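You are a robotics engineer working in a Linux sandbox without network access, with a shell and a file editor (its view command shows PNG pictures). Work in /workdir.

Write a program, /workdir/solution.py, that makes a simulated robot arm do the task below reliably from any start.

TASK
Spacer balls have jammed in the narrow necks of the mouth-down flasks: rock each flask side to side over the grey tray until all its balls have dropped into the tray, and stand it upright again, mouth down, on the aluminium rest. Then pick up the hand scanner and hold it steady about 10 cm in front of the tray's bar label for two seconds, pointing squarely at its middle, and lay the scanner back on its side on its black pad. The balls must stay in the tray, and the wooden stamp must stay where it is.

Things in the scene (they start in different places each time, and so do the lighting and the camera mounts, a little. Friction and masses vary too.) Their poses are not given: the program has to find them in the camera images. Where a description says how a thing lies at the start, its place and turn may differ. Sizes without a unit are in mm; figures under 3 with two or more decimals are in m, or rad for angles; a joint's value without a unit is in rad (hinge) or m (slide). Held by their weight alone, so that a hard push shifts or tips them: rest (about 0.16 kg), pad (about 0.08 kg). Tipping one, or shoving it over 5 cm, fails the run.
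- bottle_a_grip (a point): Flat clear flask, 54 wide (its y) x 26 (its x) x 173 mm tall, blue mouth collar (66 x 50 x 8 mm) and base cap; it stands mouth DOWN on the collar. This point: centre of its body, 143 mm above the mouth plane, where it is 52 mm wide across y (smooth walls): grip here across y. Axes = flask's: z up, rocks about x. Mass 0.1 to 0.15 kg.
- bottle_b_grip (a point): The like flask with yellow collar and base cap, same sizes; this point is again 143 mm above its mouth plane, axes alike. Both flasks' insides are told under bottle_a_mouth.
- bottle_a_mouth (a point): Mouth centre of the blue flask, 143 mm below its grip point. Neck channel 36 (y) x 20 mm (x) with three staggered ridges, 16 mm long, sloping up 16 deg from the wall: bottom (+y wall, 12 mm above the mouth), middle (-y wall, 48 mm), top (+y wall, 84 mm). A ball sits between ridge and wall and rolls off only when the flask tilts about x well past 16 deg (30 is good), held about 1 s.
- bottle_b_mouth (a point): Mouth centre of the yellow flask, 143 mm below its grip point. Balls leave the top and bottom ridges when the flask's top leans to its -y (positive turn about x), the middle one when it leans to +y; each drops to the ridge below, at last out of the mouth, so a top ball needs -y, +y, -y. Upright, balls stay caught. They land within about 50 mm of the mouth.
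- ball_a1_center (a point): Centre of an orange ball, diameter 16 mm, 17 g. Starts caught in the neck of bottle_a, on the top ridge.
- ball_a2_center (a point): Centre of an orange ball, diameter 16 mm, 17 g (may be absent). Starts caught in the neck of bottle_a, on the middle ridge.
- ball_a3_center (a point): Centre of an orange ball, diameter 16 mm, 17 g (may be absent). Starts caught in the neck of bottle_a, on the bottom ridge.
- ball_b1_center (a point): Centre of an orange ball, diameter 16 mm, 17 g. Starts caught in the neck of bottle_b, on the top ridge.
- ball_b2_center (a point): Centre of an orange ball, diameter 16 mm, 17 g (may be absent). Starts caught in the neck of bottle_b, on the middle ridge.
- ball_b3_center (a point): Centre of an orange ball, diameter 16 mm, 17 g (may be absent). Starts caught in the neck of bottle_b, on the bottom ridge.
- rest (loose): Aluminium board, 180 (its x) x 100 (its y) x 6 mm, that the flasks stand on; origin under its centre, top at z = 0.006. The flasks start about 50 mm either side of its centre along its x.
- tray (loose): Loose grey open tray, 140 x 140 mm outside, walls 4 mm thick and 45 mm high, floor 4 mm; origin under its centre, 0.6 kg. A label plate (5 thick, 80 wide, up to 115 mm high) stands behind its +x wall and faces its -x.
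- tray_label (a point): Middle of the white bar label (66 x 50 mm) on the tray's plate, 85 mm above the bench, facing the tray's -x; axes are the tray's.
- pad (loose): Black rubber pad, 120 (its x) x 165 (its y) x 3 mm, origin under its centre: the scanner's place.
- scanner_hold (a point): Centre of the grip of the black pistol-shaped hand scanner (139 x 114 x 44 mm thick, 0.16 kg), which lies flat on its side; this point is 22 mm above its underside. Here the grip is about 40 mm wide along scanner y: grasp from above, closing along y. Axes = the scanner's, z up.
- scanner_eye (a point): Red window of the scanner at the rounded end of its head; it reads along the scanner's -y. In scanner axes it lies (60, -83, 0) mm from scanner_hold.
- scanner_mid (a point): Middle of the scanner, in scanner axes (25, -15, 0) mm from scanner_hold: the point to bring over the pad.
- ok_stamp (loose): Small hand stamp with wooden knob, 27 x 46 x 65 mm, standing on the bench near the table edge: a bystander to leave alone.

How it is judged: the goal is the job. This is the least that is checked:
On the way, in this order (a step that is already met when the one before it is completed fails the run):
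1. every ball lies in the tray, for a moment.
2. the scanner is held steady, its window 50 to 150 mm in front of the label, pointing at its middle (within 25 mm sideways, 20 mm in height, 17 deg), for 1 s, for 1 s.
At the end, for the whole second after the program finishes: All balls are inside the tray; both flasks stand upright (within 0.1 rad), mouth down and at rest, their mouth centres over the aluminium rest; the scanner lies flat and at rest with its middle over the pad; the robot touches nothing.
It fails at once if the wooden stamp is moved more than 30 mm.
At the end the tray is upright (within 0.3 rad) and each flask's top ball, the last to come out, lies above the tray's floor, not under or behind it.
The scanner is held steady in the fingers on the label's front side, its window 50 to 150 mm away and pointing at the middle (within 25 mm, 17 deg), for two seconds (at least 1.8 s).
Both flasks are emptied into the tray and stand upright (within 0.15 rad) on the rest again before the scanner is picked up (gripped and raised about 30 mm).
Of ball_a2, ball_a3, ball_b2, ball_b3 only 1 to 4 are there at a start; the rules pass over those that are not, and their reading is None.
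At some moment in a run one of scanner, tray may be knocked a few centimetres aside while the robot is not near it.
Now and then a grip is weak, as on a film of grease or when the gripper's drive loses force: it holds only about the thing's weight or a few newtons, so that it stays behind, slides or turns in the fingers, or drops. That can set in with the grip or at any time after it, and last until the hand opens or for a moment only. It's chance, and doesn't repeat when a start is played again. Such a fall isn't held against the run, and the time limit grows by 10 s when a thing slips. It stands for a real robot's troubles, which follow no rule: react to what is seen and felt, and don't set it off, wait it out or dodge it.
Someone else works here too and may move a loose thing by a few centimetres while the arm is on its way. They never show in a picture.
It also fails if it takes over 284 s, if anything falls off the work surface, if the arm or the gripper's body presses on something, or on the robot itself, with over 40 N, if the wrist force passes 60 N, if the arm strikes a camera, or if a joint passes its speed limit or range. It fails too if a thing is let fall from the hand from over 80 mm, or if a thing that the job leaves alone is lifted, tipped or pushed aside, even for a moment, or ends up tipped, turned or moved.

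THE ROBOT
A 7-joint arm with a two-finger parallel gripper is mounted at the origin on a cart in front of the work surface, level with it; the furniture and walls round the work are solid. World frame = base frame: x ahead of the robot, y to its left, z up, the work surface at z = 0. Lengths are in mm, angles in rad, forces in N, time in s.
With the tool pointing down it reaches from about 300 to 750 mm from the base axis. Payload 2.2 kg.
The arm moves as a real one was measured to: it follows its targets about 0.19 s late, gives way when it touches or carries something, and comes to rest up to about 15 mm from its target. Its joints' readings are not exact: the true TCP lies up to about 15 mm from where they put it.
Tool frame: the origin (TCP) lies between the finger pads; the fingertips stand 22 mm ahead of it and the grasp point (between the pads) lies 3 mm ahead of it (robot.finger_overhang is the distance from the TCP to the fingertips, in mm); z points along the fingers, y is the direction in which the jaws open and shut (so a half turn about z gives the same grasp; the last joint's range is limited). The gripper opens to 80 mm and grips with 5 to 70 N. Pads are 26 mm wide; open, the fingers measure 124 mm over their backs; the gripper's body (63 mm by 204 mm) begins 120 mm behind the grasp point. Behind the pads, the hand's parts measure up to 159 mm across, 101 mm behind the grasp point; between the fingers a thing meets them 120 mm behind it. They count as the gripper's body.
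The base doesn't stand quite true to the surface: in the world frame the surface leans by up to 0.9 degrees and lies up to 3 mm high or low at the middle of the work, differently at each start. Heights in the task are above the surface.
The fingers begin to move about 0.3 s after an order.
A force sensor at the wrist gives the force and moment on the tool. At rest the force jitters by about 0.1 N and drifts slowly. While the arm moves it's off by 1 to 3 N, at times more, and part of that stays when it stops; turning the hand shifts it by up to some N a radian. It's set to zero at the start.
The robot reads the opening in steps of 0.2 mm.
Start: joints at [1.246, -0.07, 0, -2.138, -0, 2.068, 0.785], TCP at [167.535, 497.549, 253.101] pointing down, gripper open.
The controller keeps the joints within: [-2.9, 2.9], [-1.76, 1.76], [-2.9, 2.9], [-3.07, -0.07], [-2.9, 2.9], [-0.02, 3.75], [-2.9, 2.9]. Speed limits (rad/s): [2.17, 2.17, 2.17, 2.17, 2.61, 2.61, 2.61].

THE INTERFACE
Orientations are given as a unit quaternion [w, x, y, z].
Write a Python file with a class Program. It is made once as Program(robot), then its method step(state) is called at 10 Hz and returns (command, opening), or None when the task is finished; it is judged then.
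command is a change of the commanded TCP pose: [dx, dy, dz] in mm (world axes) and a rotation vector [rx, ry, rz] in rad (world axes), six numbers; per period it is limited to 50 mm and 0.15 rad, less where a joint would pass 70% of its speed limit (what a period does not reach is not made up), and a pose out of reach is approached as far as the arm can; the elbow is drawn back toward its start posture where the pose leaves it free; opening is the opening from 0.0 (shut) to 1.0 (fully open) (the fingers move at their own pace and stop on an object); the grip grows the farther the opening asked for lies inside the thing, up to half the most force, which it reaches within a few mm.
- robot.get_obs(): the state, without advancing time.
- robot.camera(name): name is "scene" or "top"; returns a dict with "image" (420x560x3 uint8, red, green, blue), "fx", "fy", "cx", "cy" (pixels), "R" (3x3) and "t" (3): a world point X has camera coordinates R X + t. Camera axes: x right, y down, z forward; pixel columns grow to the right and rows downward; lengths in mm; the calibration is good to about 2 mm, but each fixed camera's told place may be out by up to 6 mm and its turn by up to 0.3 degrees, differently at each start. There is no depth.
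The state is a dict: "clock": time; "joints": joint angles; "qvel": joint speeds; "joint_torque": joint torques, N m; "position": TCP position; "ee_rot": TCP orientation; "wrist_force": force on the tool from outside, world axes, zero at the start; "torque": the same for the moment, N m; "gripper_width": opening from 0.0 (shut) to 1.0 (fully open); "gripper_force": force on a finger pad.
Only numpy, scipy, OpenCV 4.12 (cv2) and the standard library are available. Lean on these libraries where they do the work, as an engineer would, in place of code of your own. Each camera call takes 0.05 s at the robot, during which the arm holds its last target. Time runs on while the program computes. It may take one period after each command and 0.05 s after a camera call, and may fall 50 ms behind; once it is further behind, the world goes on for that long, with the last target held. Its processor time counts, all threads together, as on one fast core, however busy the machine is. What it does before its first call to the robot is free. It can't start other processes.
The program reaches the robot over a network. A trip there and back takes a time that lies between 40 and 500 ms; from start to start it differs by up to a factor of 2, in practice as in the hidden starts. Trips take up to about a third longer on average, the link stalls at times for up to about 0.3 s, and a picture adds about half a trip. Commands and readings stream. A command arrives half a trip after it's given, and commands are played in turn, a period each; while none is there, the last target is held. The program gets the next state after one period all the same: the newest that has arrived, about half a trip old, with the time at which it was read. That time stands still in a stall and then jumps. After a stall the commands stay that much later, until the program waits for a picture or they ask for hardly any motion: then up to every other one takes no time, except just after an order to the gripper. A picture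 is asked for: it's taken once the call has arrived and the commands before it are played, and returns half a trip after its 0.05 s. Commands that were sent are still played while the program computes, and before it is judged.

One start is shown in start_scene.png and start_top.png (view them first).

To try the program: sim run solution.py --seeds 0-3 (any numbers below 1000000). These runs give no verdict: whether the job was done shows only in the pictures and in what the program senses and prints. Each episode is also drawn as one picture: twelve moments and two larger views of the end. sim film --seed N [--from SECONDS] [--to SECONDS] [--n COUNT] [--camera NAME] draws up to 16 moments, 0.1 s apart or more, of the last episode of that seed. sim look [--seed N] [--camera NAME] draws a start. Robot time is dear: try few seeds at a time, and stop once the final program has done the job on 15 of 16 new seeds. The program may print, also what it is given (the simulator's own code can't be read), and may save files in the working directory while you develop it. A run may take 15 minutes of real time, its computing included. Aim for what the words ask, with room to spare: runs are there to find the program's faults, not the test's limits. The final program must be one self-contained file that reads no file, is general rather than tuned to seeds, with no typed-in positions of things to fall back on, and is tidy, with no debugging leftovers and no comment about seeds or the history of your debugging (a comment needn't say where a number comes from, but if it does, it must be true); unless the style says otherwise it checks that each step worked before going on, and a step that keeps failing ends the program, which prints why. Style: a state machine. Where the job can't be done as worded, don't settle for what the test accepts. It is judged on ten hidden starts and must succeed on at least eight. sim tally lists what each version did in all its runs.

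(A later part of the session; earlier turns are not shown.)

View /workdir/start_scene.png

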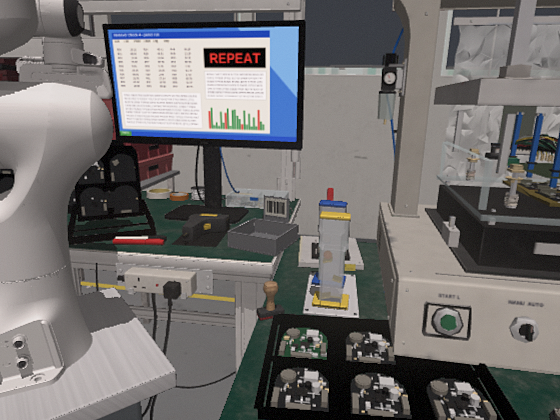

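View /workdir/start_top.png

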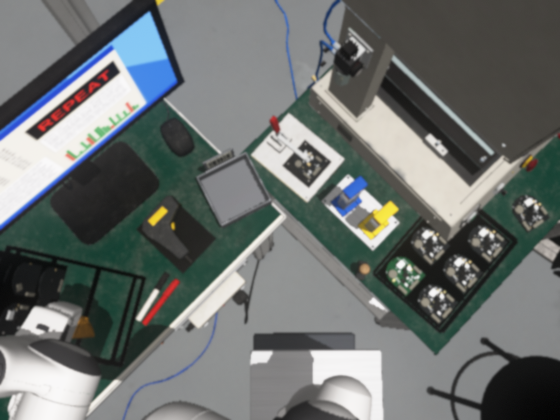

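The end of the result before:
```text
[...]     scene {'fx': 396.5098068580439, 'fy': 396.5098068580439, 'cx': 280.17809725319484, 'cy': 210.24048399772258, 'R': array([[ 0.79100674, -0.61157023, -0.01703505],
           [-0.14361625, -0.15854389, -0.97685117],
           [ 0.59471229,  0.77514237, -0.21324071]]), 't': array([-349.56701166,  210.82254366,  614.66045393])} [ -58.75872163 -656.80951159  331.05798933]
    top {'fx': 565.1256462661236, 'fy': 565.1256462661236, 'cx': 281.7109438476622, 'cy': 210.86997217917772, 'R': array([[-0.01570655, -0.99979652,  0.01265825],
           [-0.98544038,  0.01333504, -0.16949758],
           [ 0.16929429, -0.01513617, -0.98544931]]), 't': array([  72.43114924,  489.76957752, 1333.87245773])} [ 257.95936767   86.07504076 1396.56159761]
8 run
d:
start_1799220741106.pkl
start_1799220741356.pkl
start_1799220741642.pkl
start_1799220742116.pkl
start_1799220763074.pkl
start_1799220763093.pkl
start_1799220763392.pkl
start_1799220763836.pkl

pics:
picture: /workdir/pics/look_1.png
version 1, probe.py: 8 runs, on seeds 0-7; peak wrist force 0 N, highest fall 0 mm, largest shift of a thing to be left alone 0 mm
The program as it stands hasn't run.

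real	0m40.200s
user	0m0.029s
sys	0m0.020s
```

```bash
cd /workdir; cat > u.py <<'E'
import numpy as np,cv2,pickle,glob
def starts():
    return [pickle.load(open(f,'rb')) for f in sorted(glob.glob('d/start_*.pkl'))]
def save(n,im): cv2.imwrite('pics/'+n+'.png',np.ascontiguousarray(im[...,::-1]))
def up(im,k,i=cv2.INTER_CUBIC): return cv2.resize(im,None,fx=k,fy=k,interpolation=i)
def grid(ims,c):
    ims=list(ims)
    while len(ims)%c: ims.append(ims[0]*0)
    return np.vstack([np.hstack(ims[i:i+c]) for i in range(0,len(ims),c)])
def proj(c,X):
    p=np.asarray(X,float)@c['R'].T+c['t']
    return np.stack([c['fx']*p[...,0]/p[...,2]+c['cx'],c['fy']*p[...,1]/p[...,2]+c['cy']],-1)
def back(c,uv,z):
    o=-c['R'].T@c['t']; d=c['R'].T@np.array([(uv[0]-c['cx'])/c['fx'],(uv[1]-c['cy'])/c['fy'],1]); return o+d*(z-o[2])/d[2]
E
python3 -c "
from u import *
S=starts()
save('a',grid([up(s['top']['image'][110:300,110:430],2.5) for s in S],2))
save('b',grid([up(s['scene']['image'][160:340,140:400],2.5) for s in S],2))
s=S[0]
save('c',up(s['top']['image'],3));save('e',up(s['scene']['image'],3))
print(np.std(s['top']['image'].astype(float)-s['top2']['image']),np.std(s['scene']['image'].astype(float)-s['scene2']['image']))
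"
```

View /workdir/pics/a.png

View /workdir/pics/b.png

View /workdir/pics/c.png

View /workdir/pics/e.png

View /workdir/pics/look_1.png

```text
0.7005619822361039 2.5185232013368406
```

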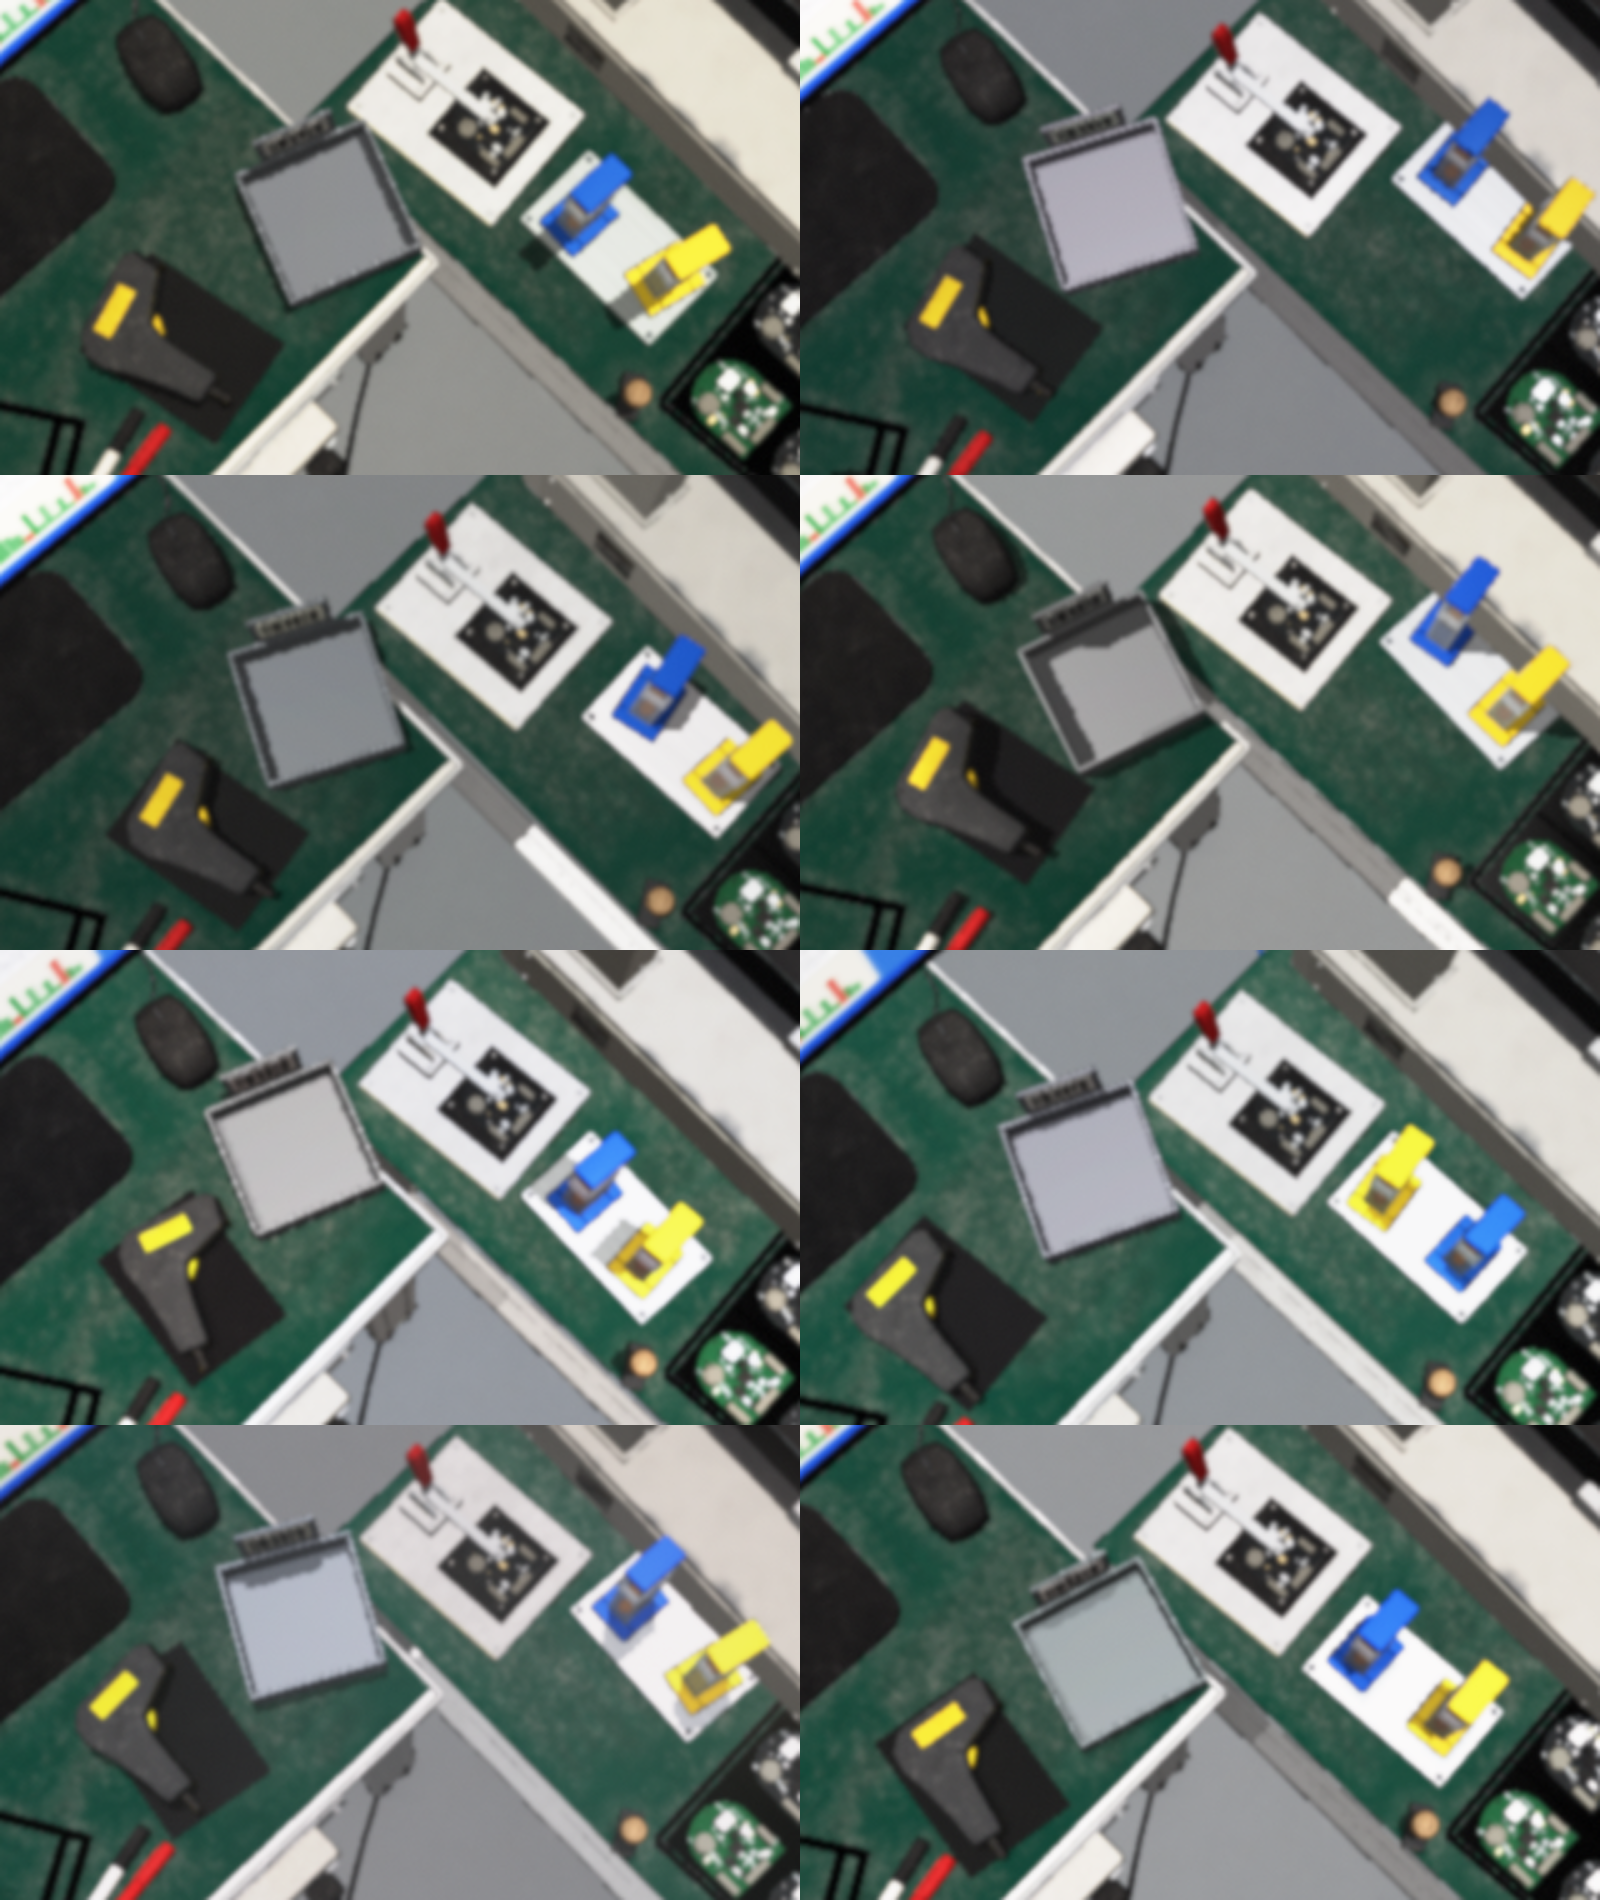

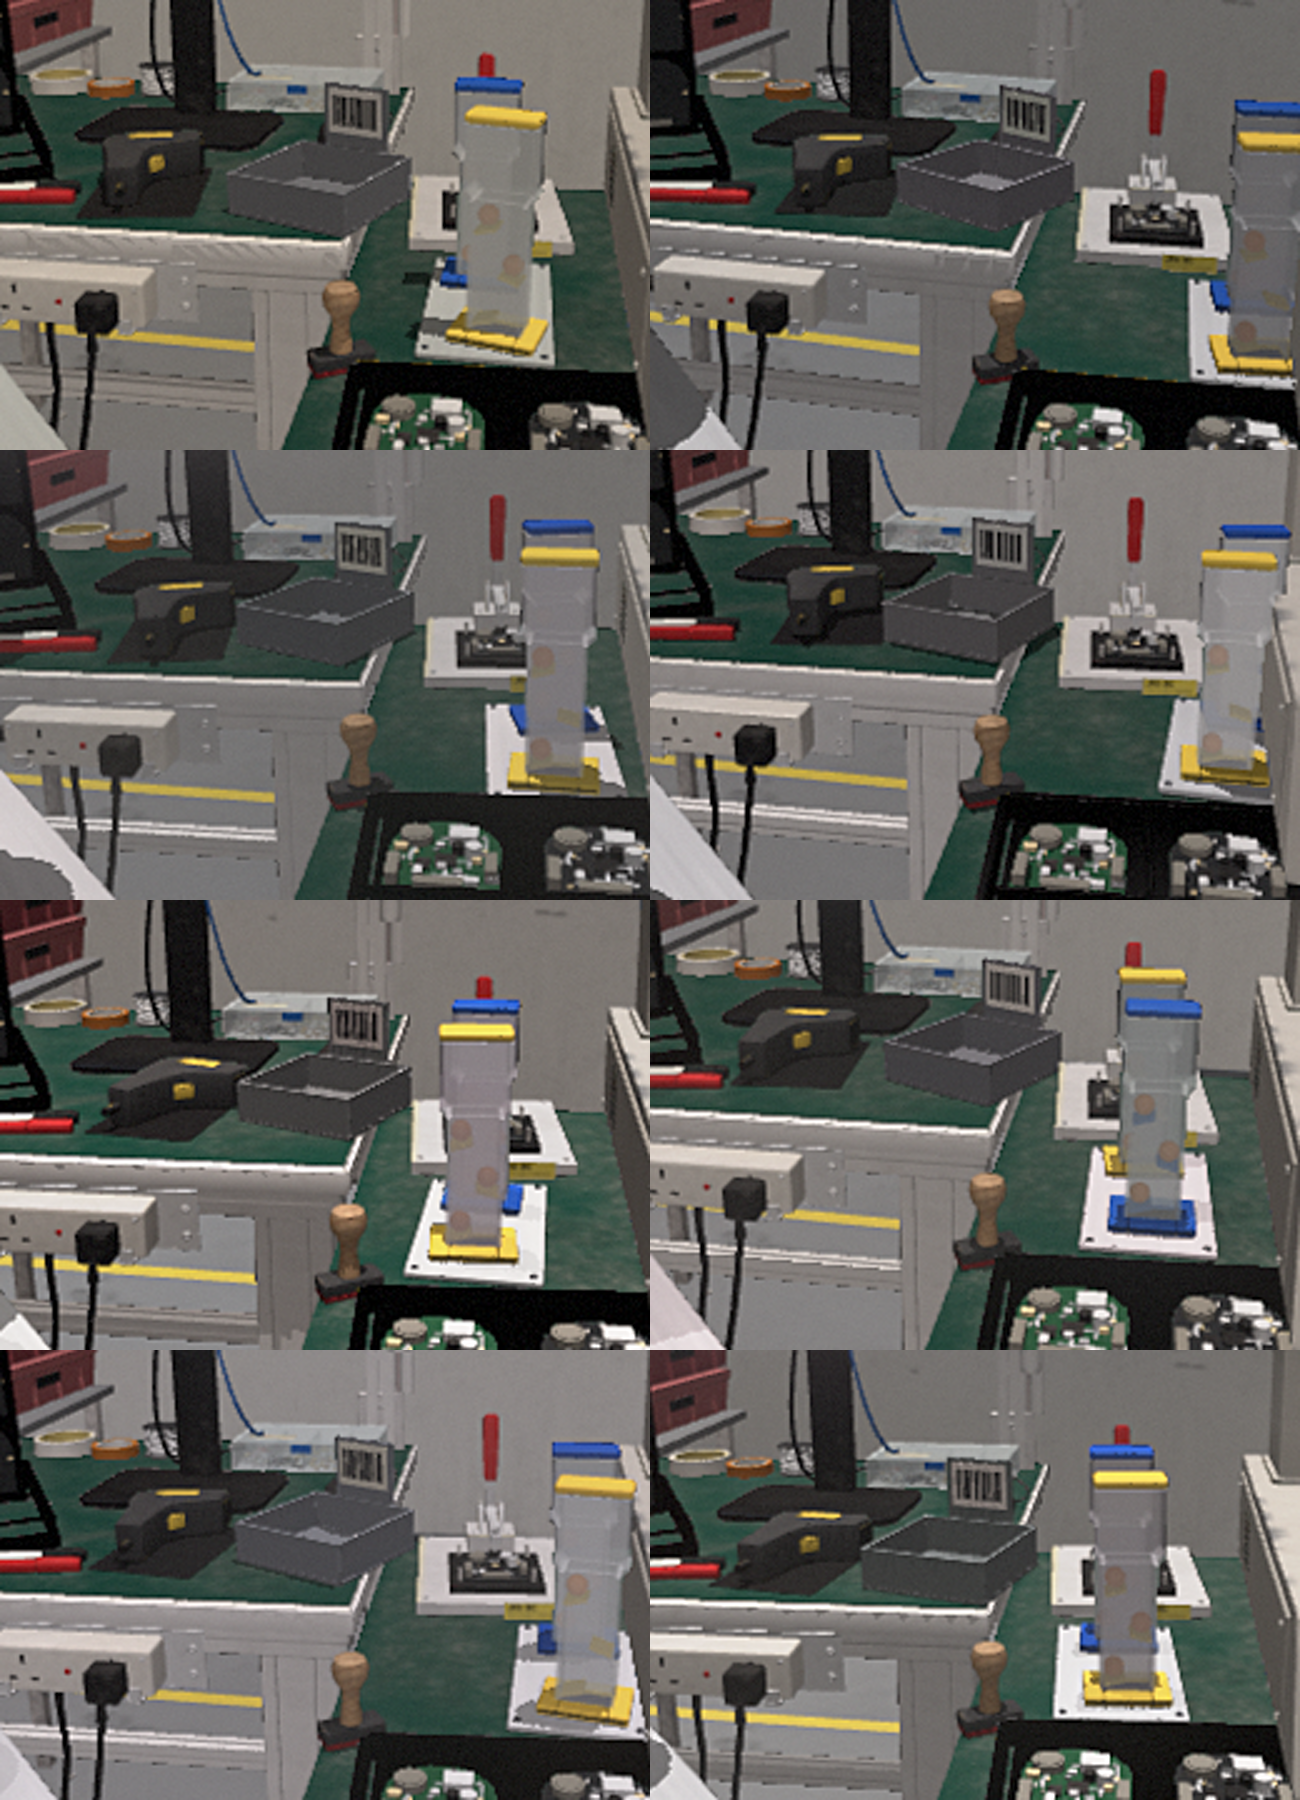

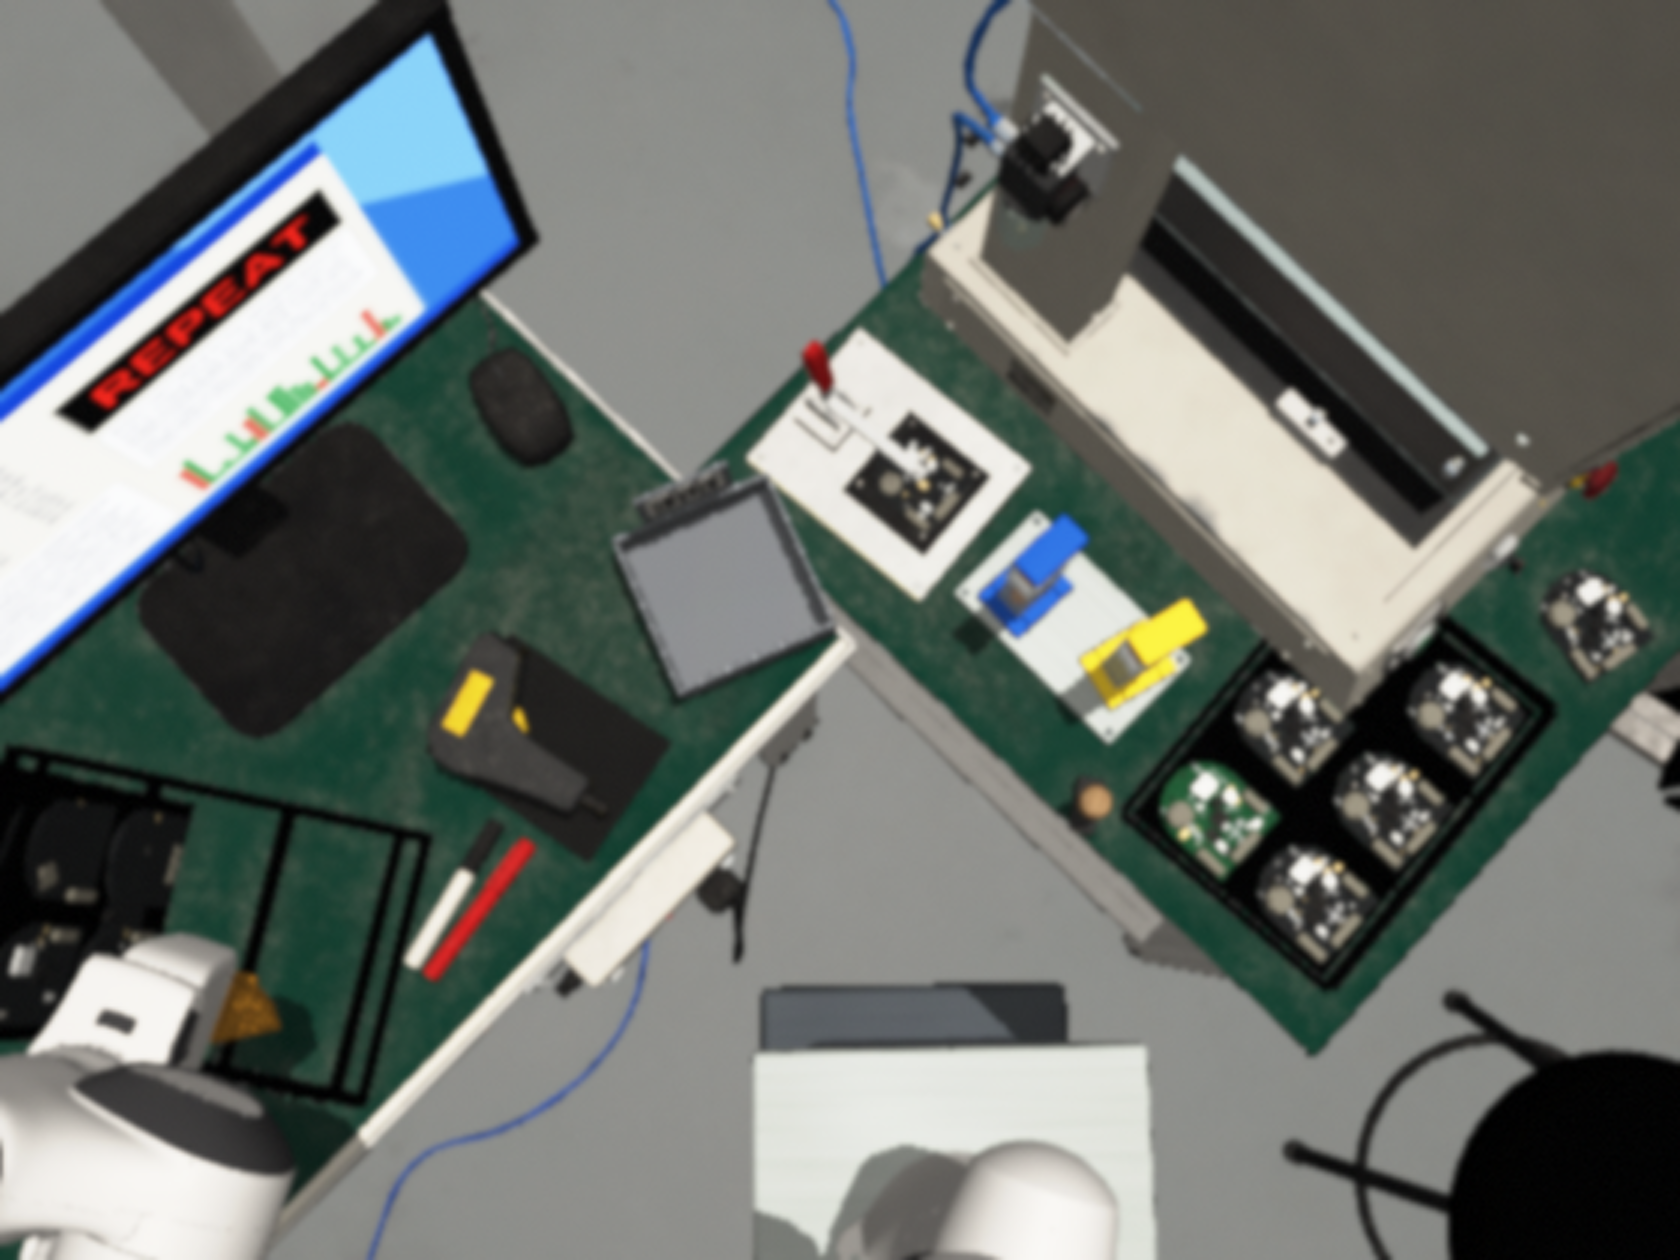

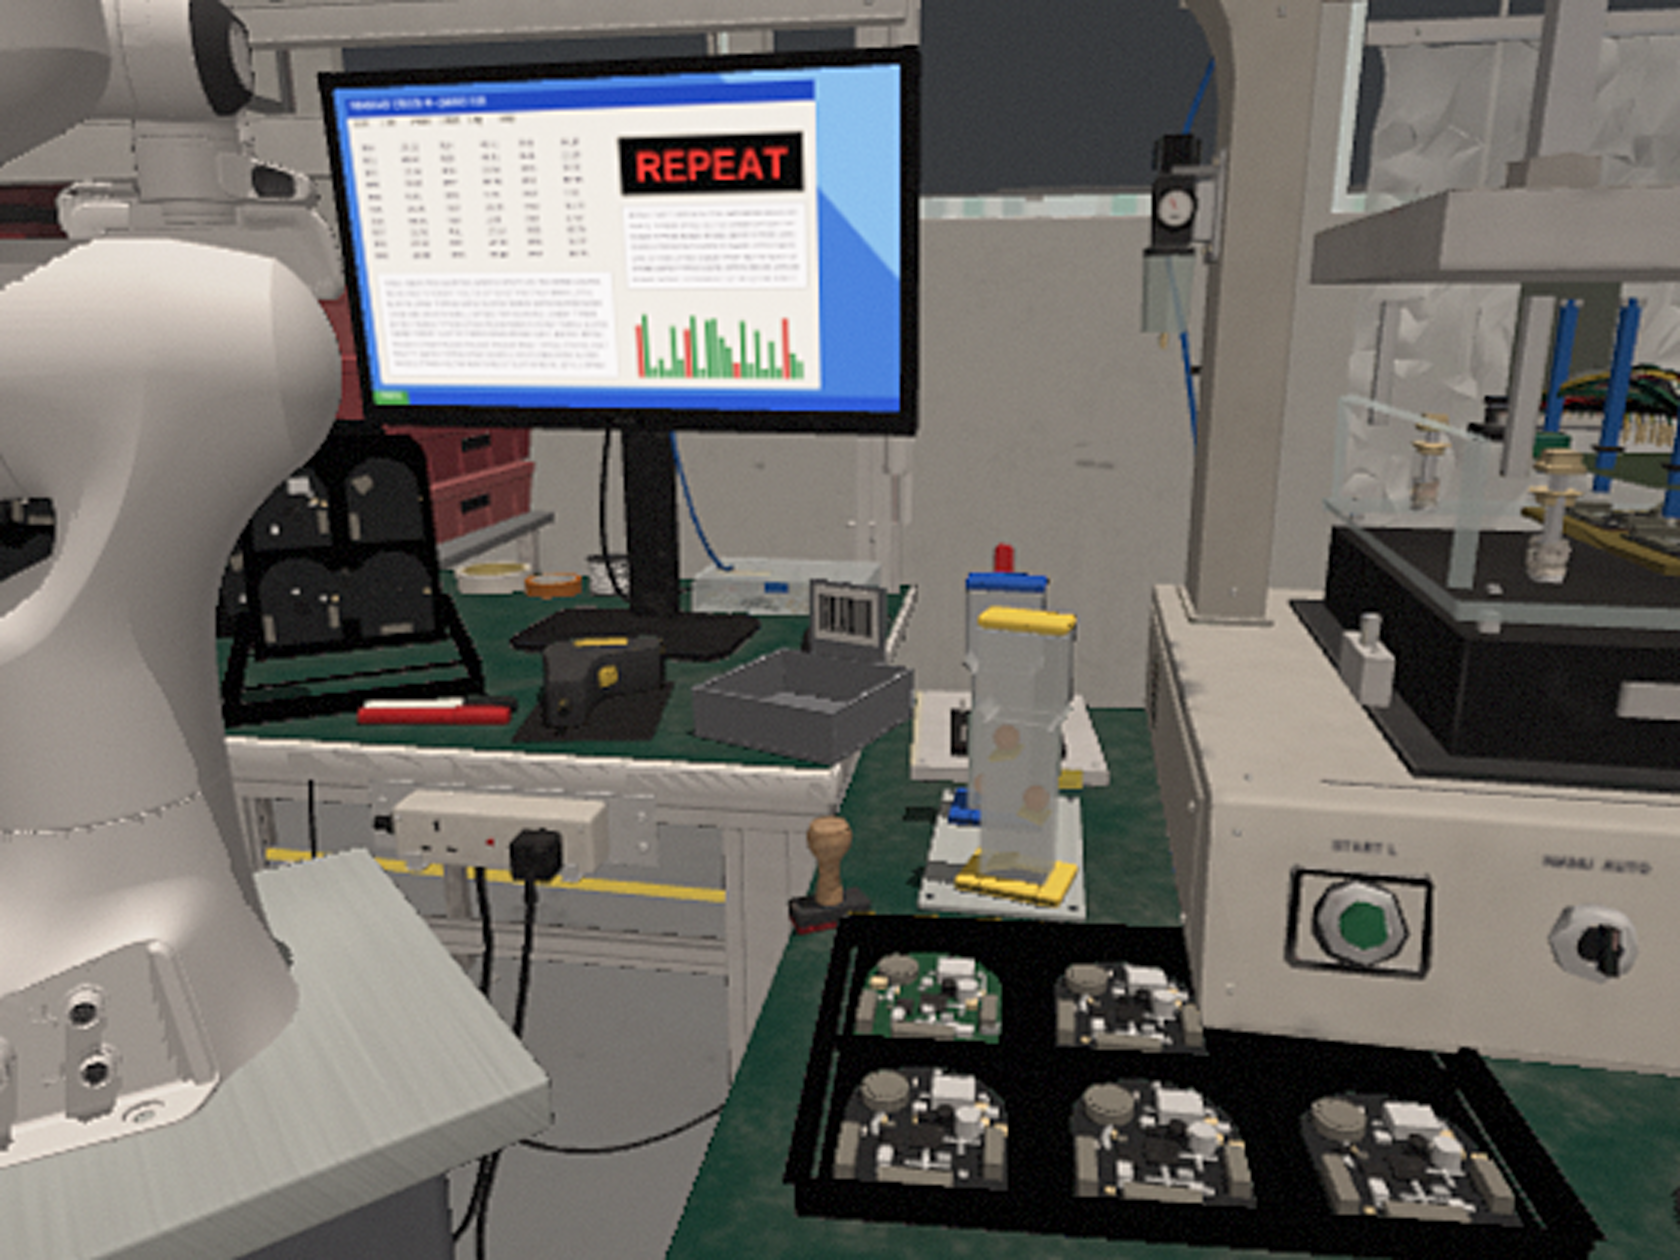

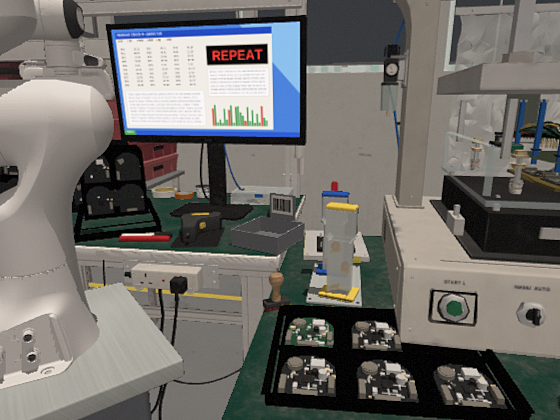

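```bash
cd /workdir; cat >> u.py <<'E'
def ortho(c,z,x0,x1,y0,y1,res):
    xs=np.arange(x1,x0,-res); ys=np.arange(y1,y0,-res)
    X,Y=np.meshgrid(xs,ys,indexing='ij')
    uv=proj(c,np.stack([X,Y,X*0+z],-1)).astype(np.float32)
    return cv2.remap(c['image'],uv[...,0],uv[...,1],cv2.INTER_CUBIC)
def tri(cs,uvs):
    A=np.zeros((3,3));b=np.zeros(3)
    for c,uv in zip(cs,uvs):
        o=-c['R'].T@c['t']; d=c['R'].T@np.array([(uv[0]-c['cx'])/c['fx'],(uv[1]-c['cy'])/c['fy'],1]); d/=np.linalg.norm(d)
        P=np.eye(3)-np.outer(d,d);A+=P;b+=P@o
    X=np.linalg.solve(A,b)
    return X.round(),[ (proj(c,X)-uv).round(1) for c,uv in zip(cs,uvs)]
E
python3 -c "
from u import *
S=starts();s=S[0];cs=[s['top'],s['scene']]
f=lambda *a:(np.array(a)+.5)/3-.5
for n,a,b in [('clamp',(815,348),(1003,547)),('press near corner',(1355,668),(1208,795)),('press far',(930,248),(1155,588)),('mon br',(538,240),(915,433)),('blue',(1053,553),(1007,577)),('yel',(1166,634),(1028,617)),('stamp',(1095,802),(828,825)),('pillar',(1070,342),(1272,622)),('pillar2',(980,258),(1188,597)),('gauge',(1060,200),(1172,205)),('ypatch',(467,703),(601,642)),('trig',(520,720),(607,676)),('tray',(680,697),(694,688)),('tray',(836,628),(836,712)),('tray',(616,543),(785,650)),('tray',(768,481),(912,670)),('roof',(1180,155),(1312,235))]:
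    print(n,tri(cs,[f(*a),f(*b)]))
im=ortho(s['top'],0,100,800,-500,600,.7)
for x in range(100,800,100): cv2.line(im,(0,int((800-x)/.7)),(2000,int((800-x)/.7)),(255,0,0));cv2.putText(im,str(x),(0,int((800-x)/.7)),0,.6,(255,255,0),2)
for y in range(-500,600,100): cv2.line(im,(int((600-y)/.7),0),(int((600-y)/.7),2000),(255,0,0));cv2.putText(im,str(y),(int((600-y)/.7),20),0,.6,(255,255,0),2)
save('a',im)
save('b',grid([ (255*(ortho(s['top'],44,250,520,130,400,.6)/255.)**.6).astype(np.uint8) for s in S],4))
"
```

View /workdir/pics/a.png

View /workdir/pics/b.png

```text
clamp (array([688., 103., 149.]), [array([ 1. , -1.2]), array([-1.3,  0.3])])
press near corner (array([ 437., -305.,  120.]), [array([ 1.3, -1.2]), array([-2.7,  0.6])])
press far (array([780.,  10., 115.]), [array([ 1.1, -1.2]), array([-1.5,  0.4])])
mon br (array([749., 301., 228.]), [array([ 1.5, -2.1]), array([-1.8,  0.4])])
blue (array([522., -71., 176.]), [array([ 1.7, -2. ]), array([-2.8,  0.6])])
yel (array([ 461., -152.,  175.]), [array([ 1.8, -2.1]), array([-3.5,  0.7])])
stamp (array([ 344., -112.,   60.]), [array([ 1.1, -1.9]), array([-3. ,  0.4])])
pillar (array([ 718., -118.,  116.]), [array([ 9.5, -8.3]), array([-13.4,   3. ])])
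pillar2 (array([771., -30., 116.]), [array([ 1.5, -1.5]), array([-2. ,  0.5])])
gauge (array([694., -52., 418.]), [array([ 2.4, -2.1]), array([-2.6,  1. ])])
ypatch (array([433., 389.,  45.]), [array([ 0.8, -1.8]), array([-1.7,  0.1])])
trig (array([420., 350.,  23.]), [array([ 0.7, -1.6]), array([-1.5,  0.1])])
tray (array([436., 217.,  41.]), [array([ 1.2, -2.4]), array([-2.5,  0.3])])
tray (array([491.,  89.,  43.]), [array([ 1.7, -2.8]), array([-3.3,  0.5])])
tray (array([564., 269.,  40.]), [array([ 1.3, -2.2]), array([-2.2,  0.3])])
tray (array([614., 143.,  41.]), [array([ 1.7, -2.4]), array([-2.7,  0.5])])
roof (array([ 735., -135.,  393.]), [array([ 3.9, -3. ]), array([-4.4,  1.9])])
```

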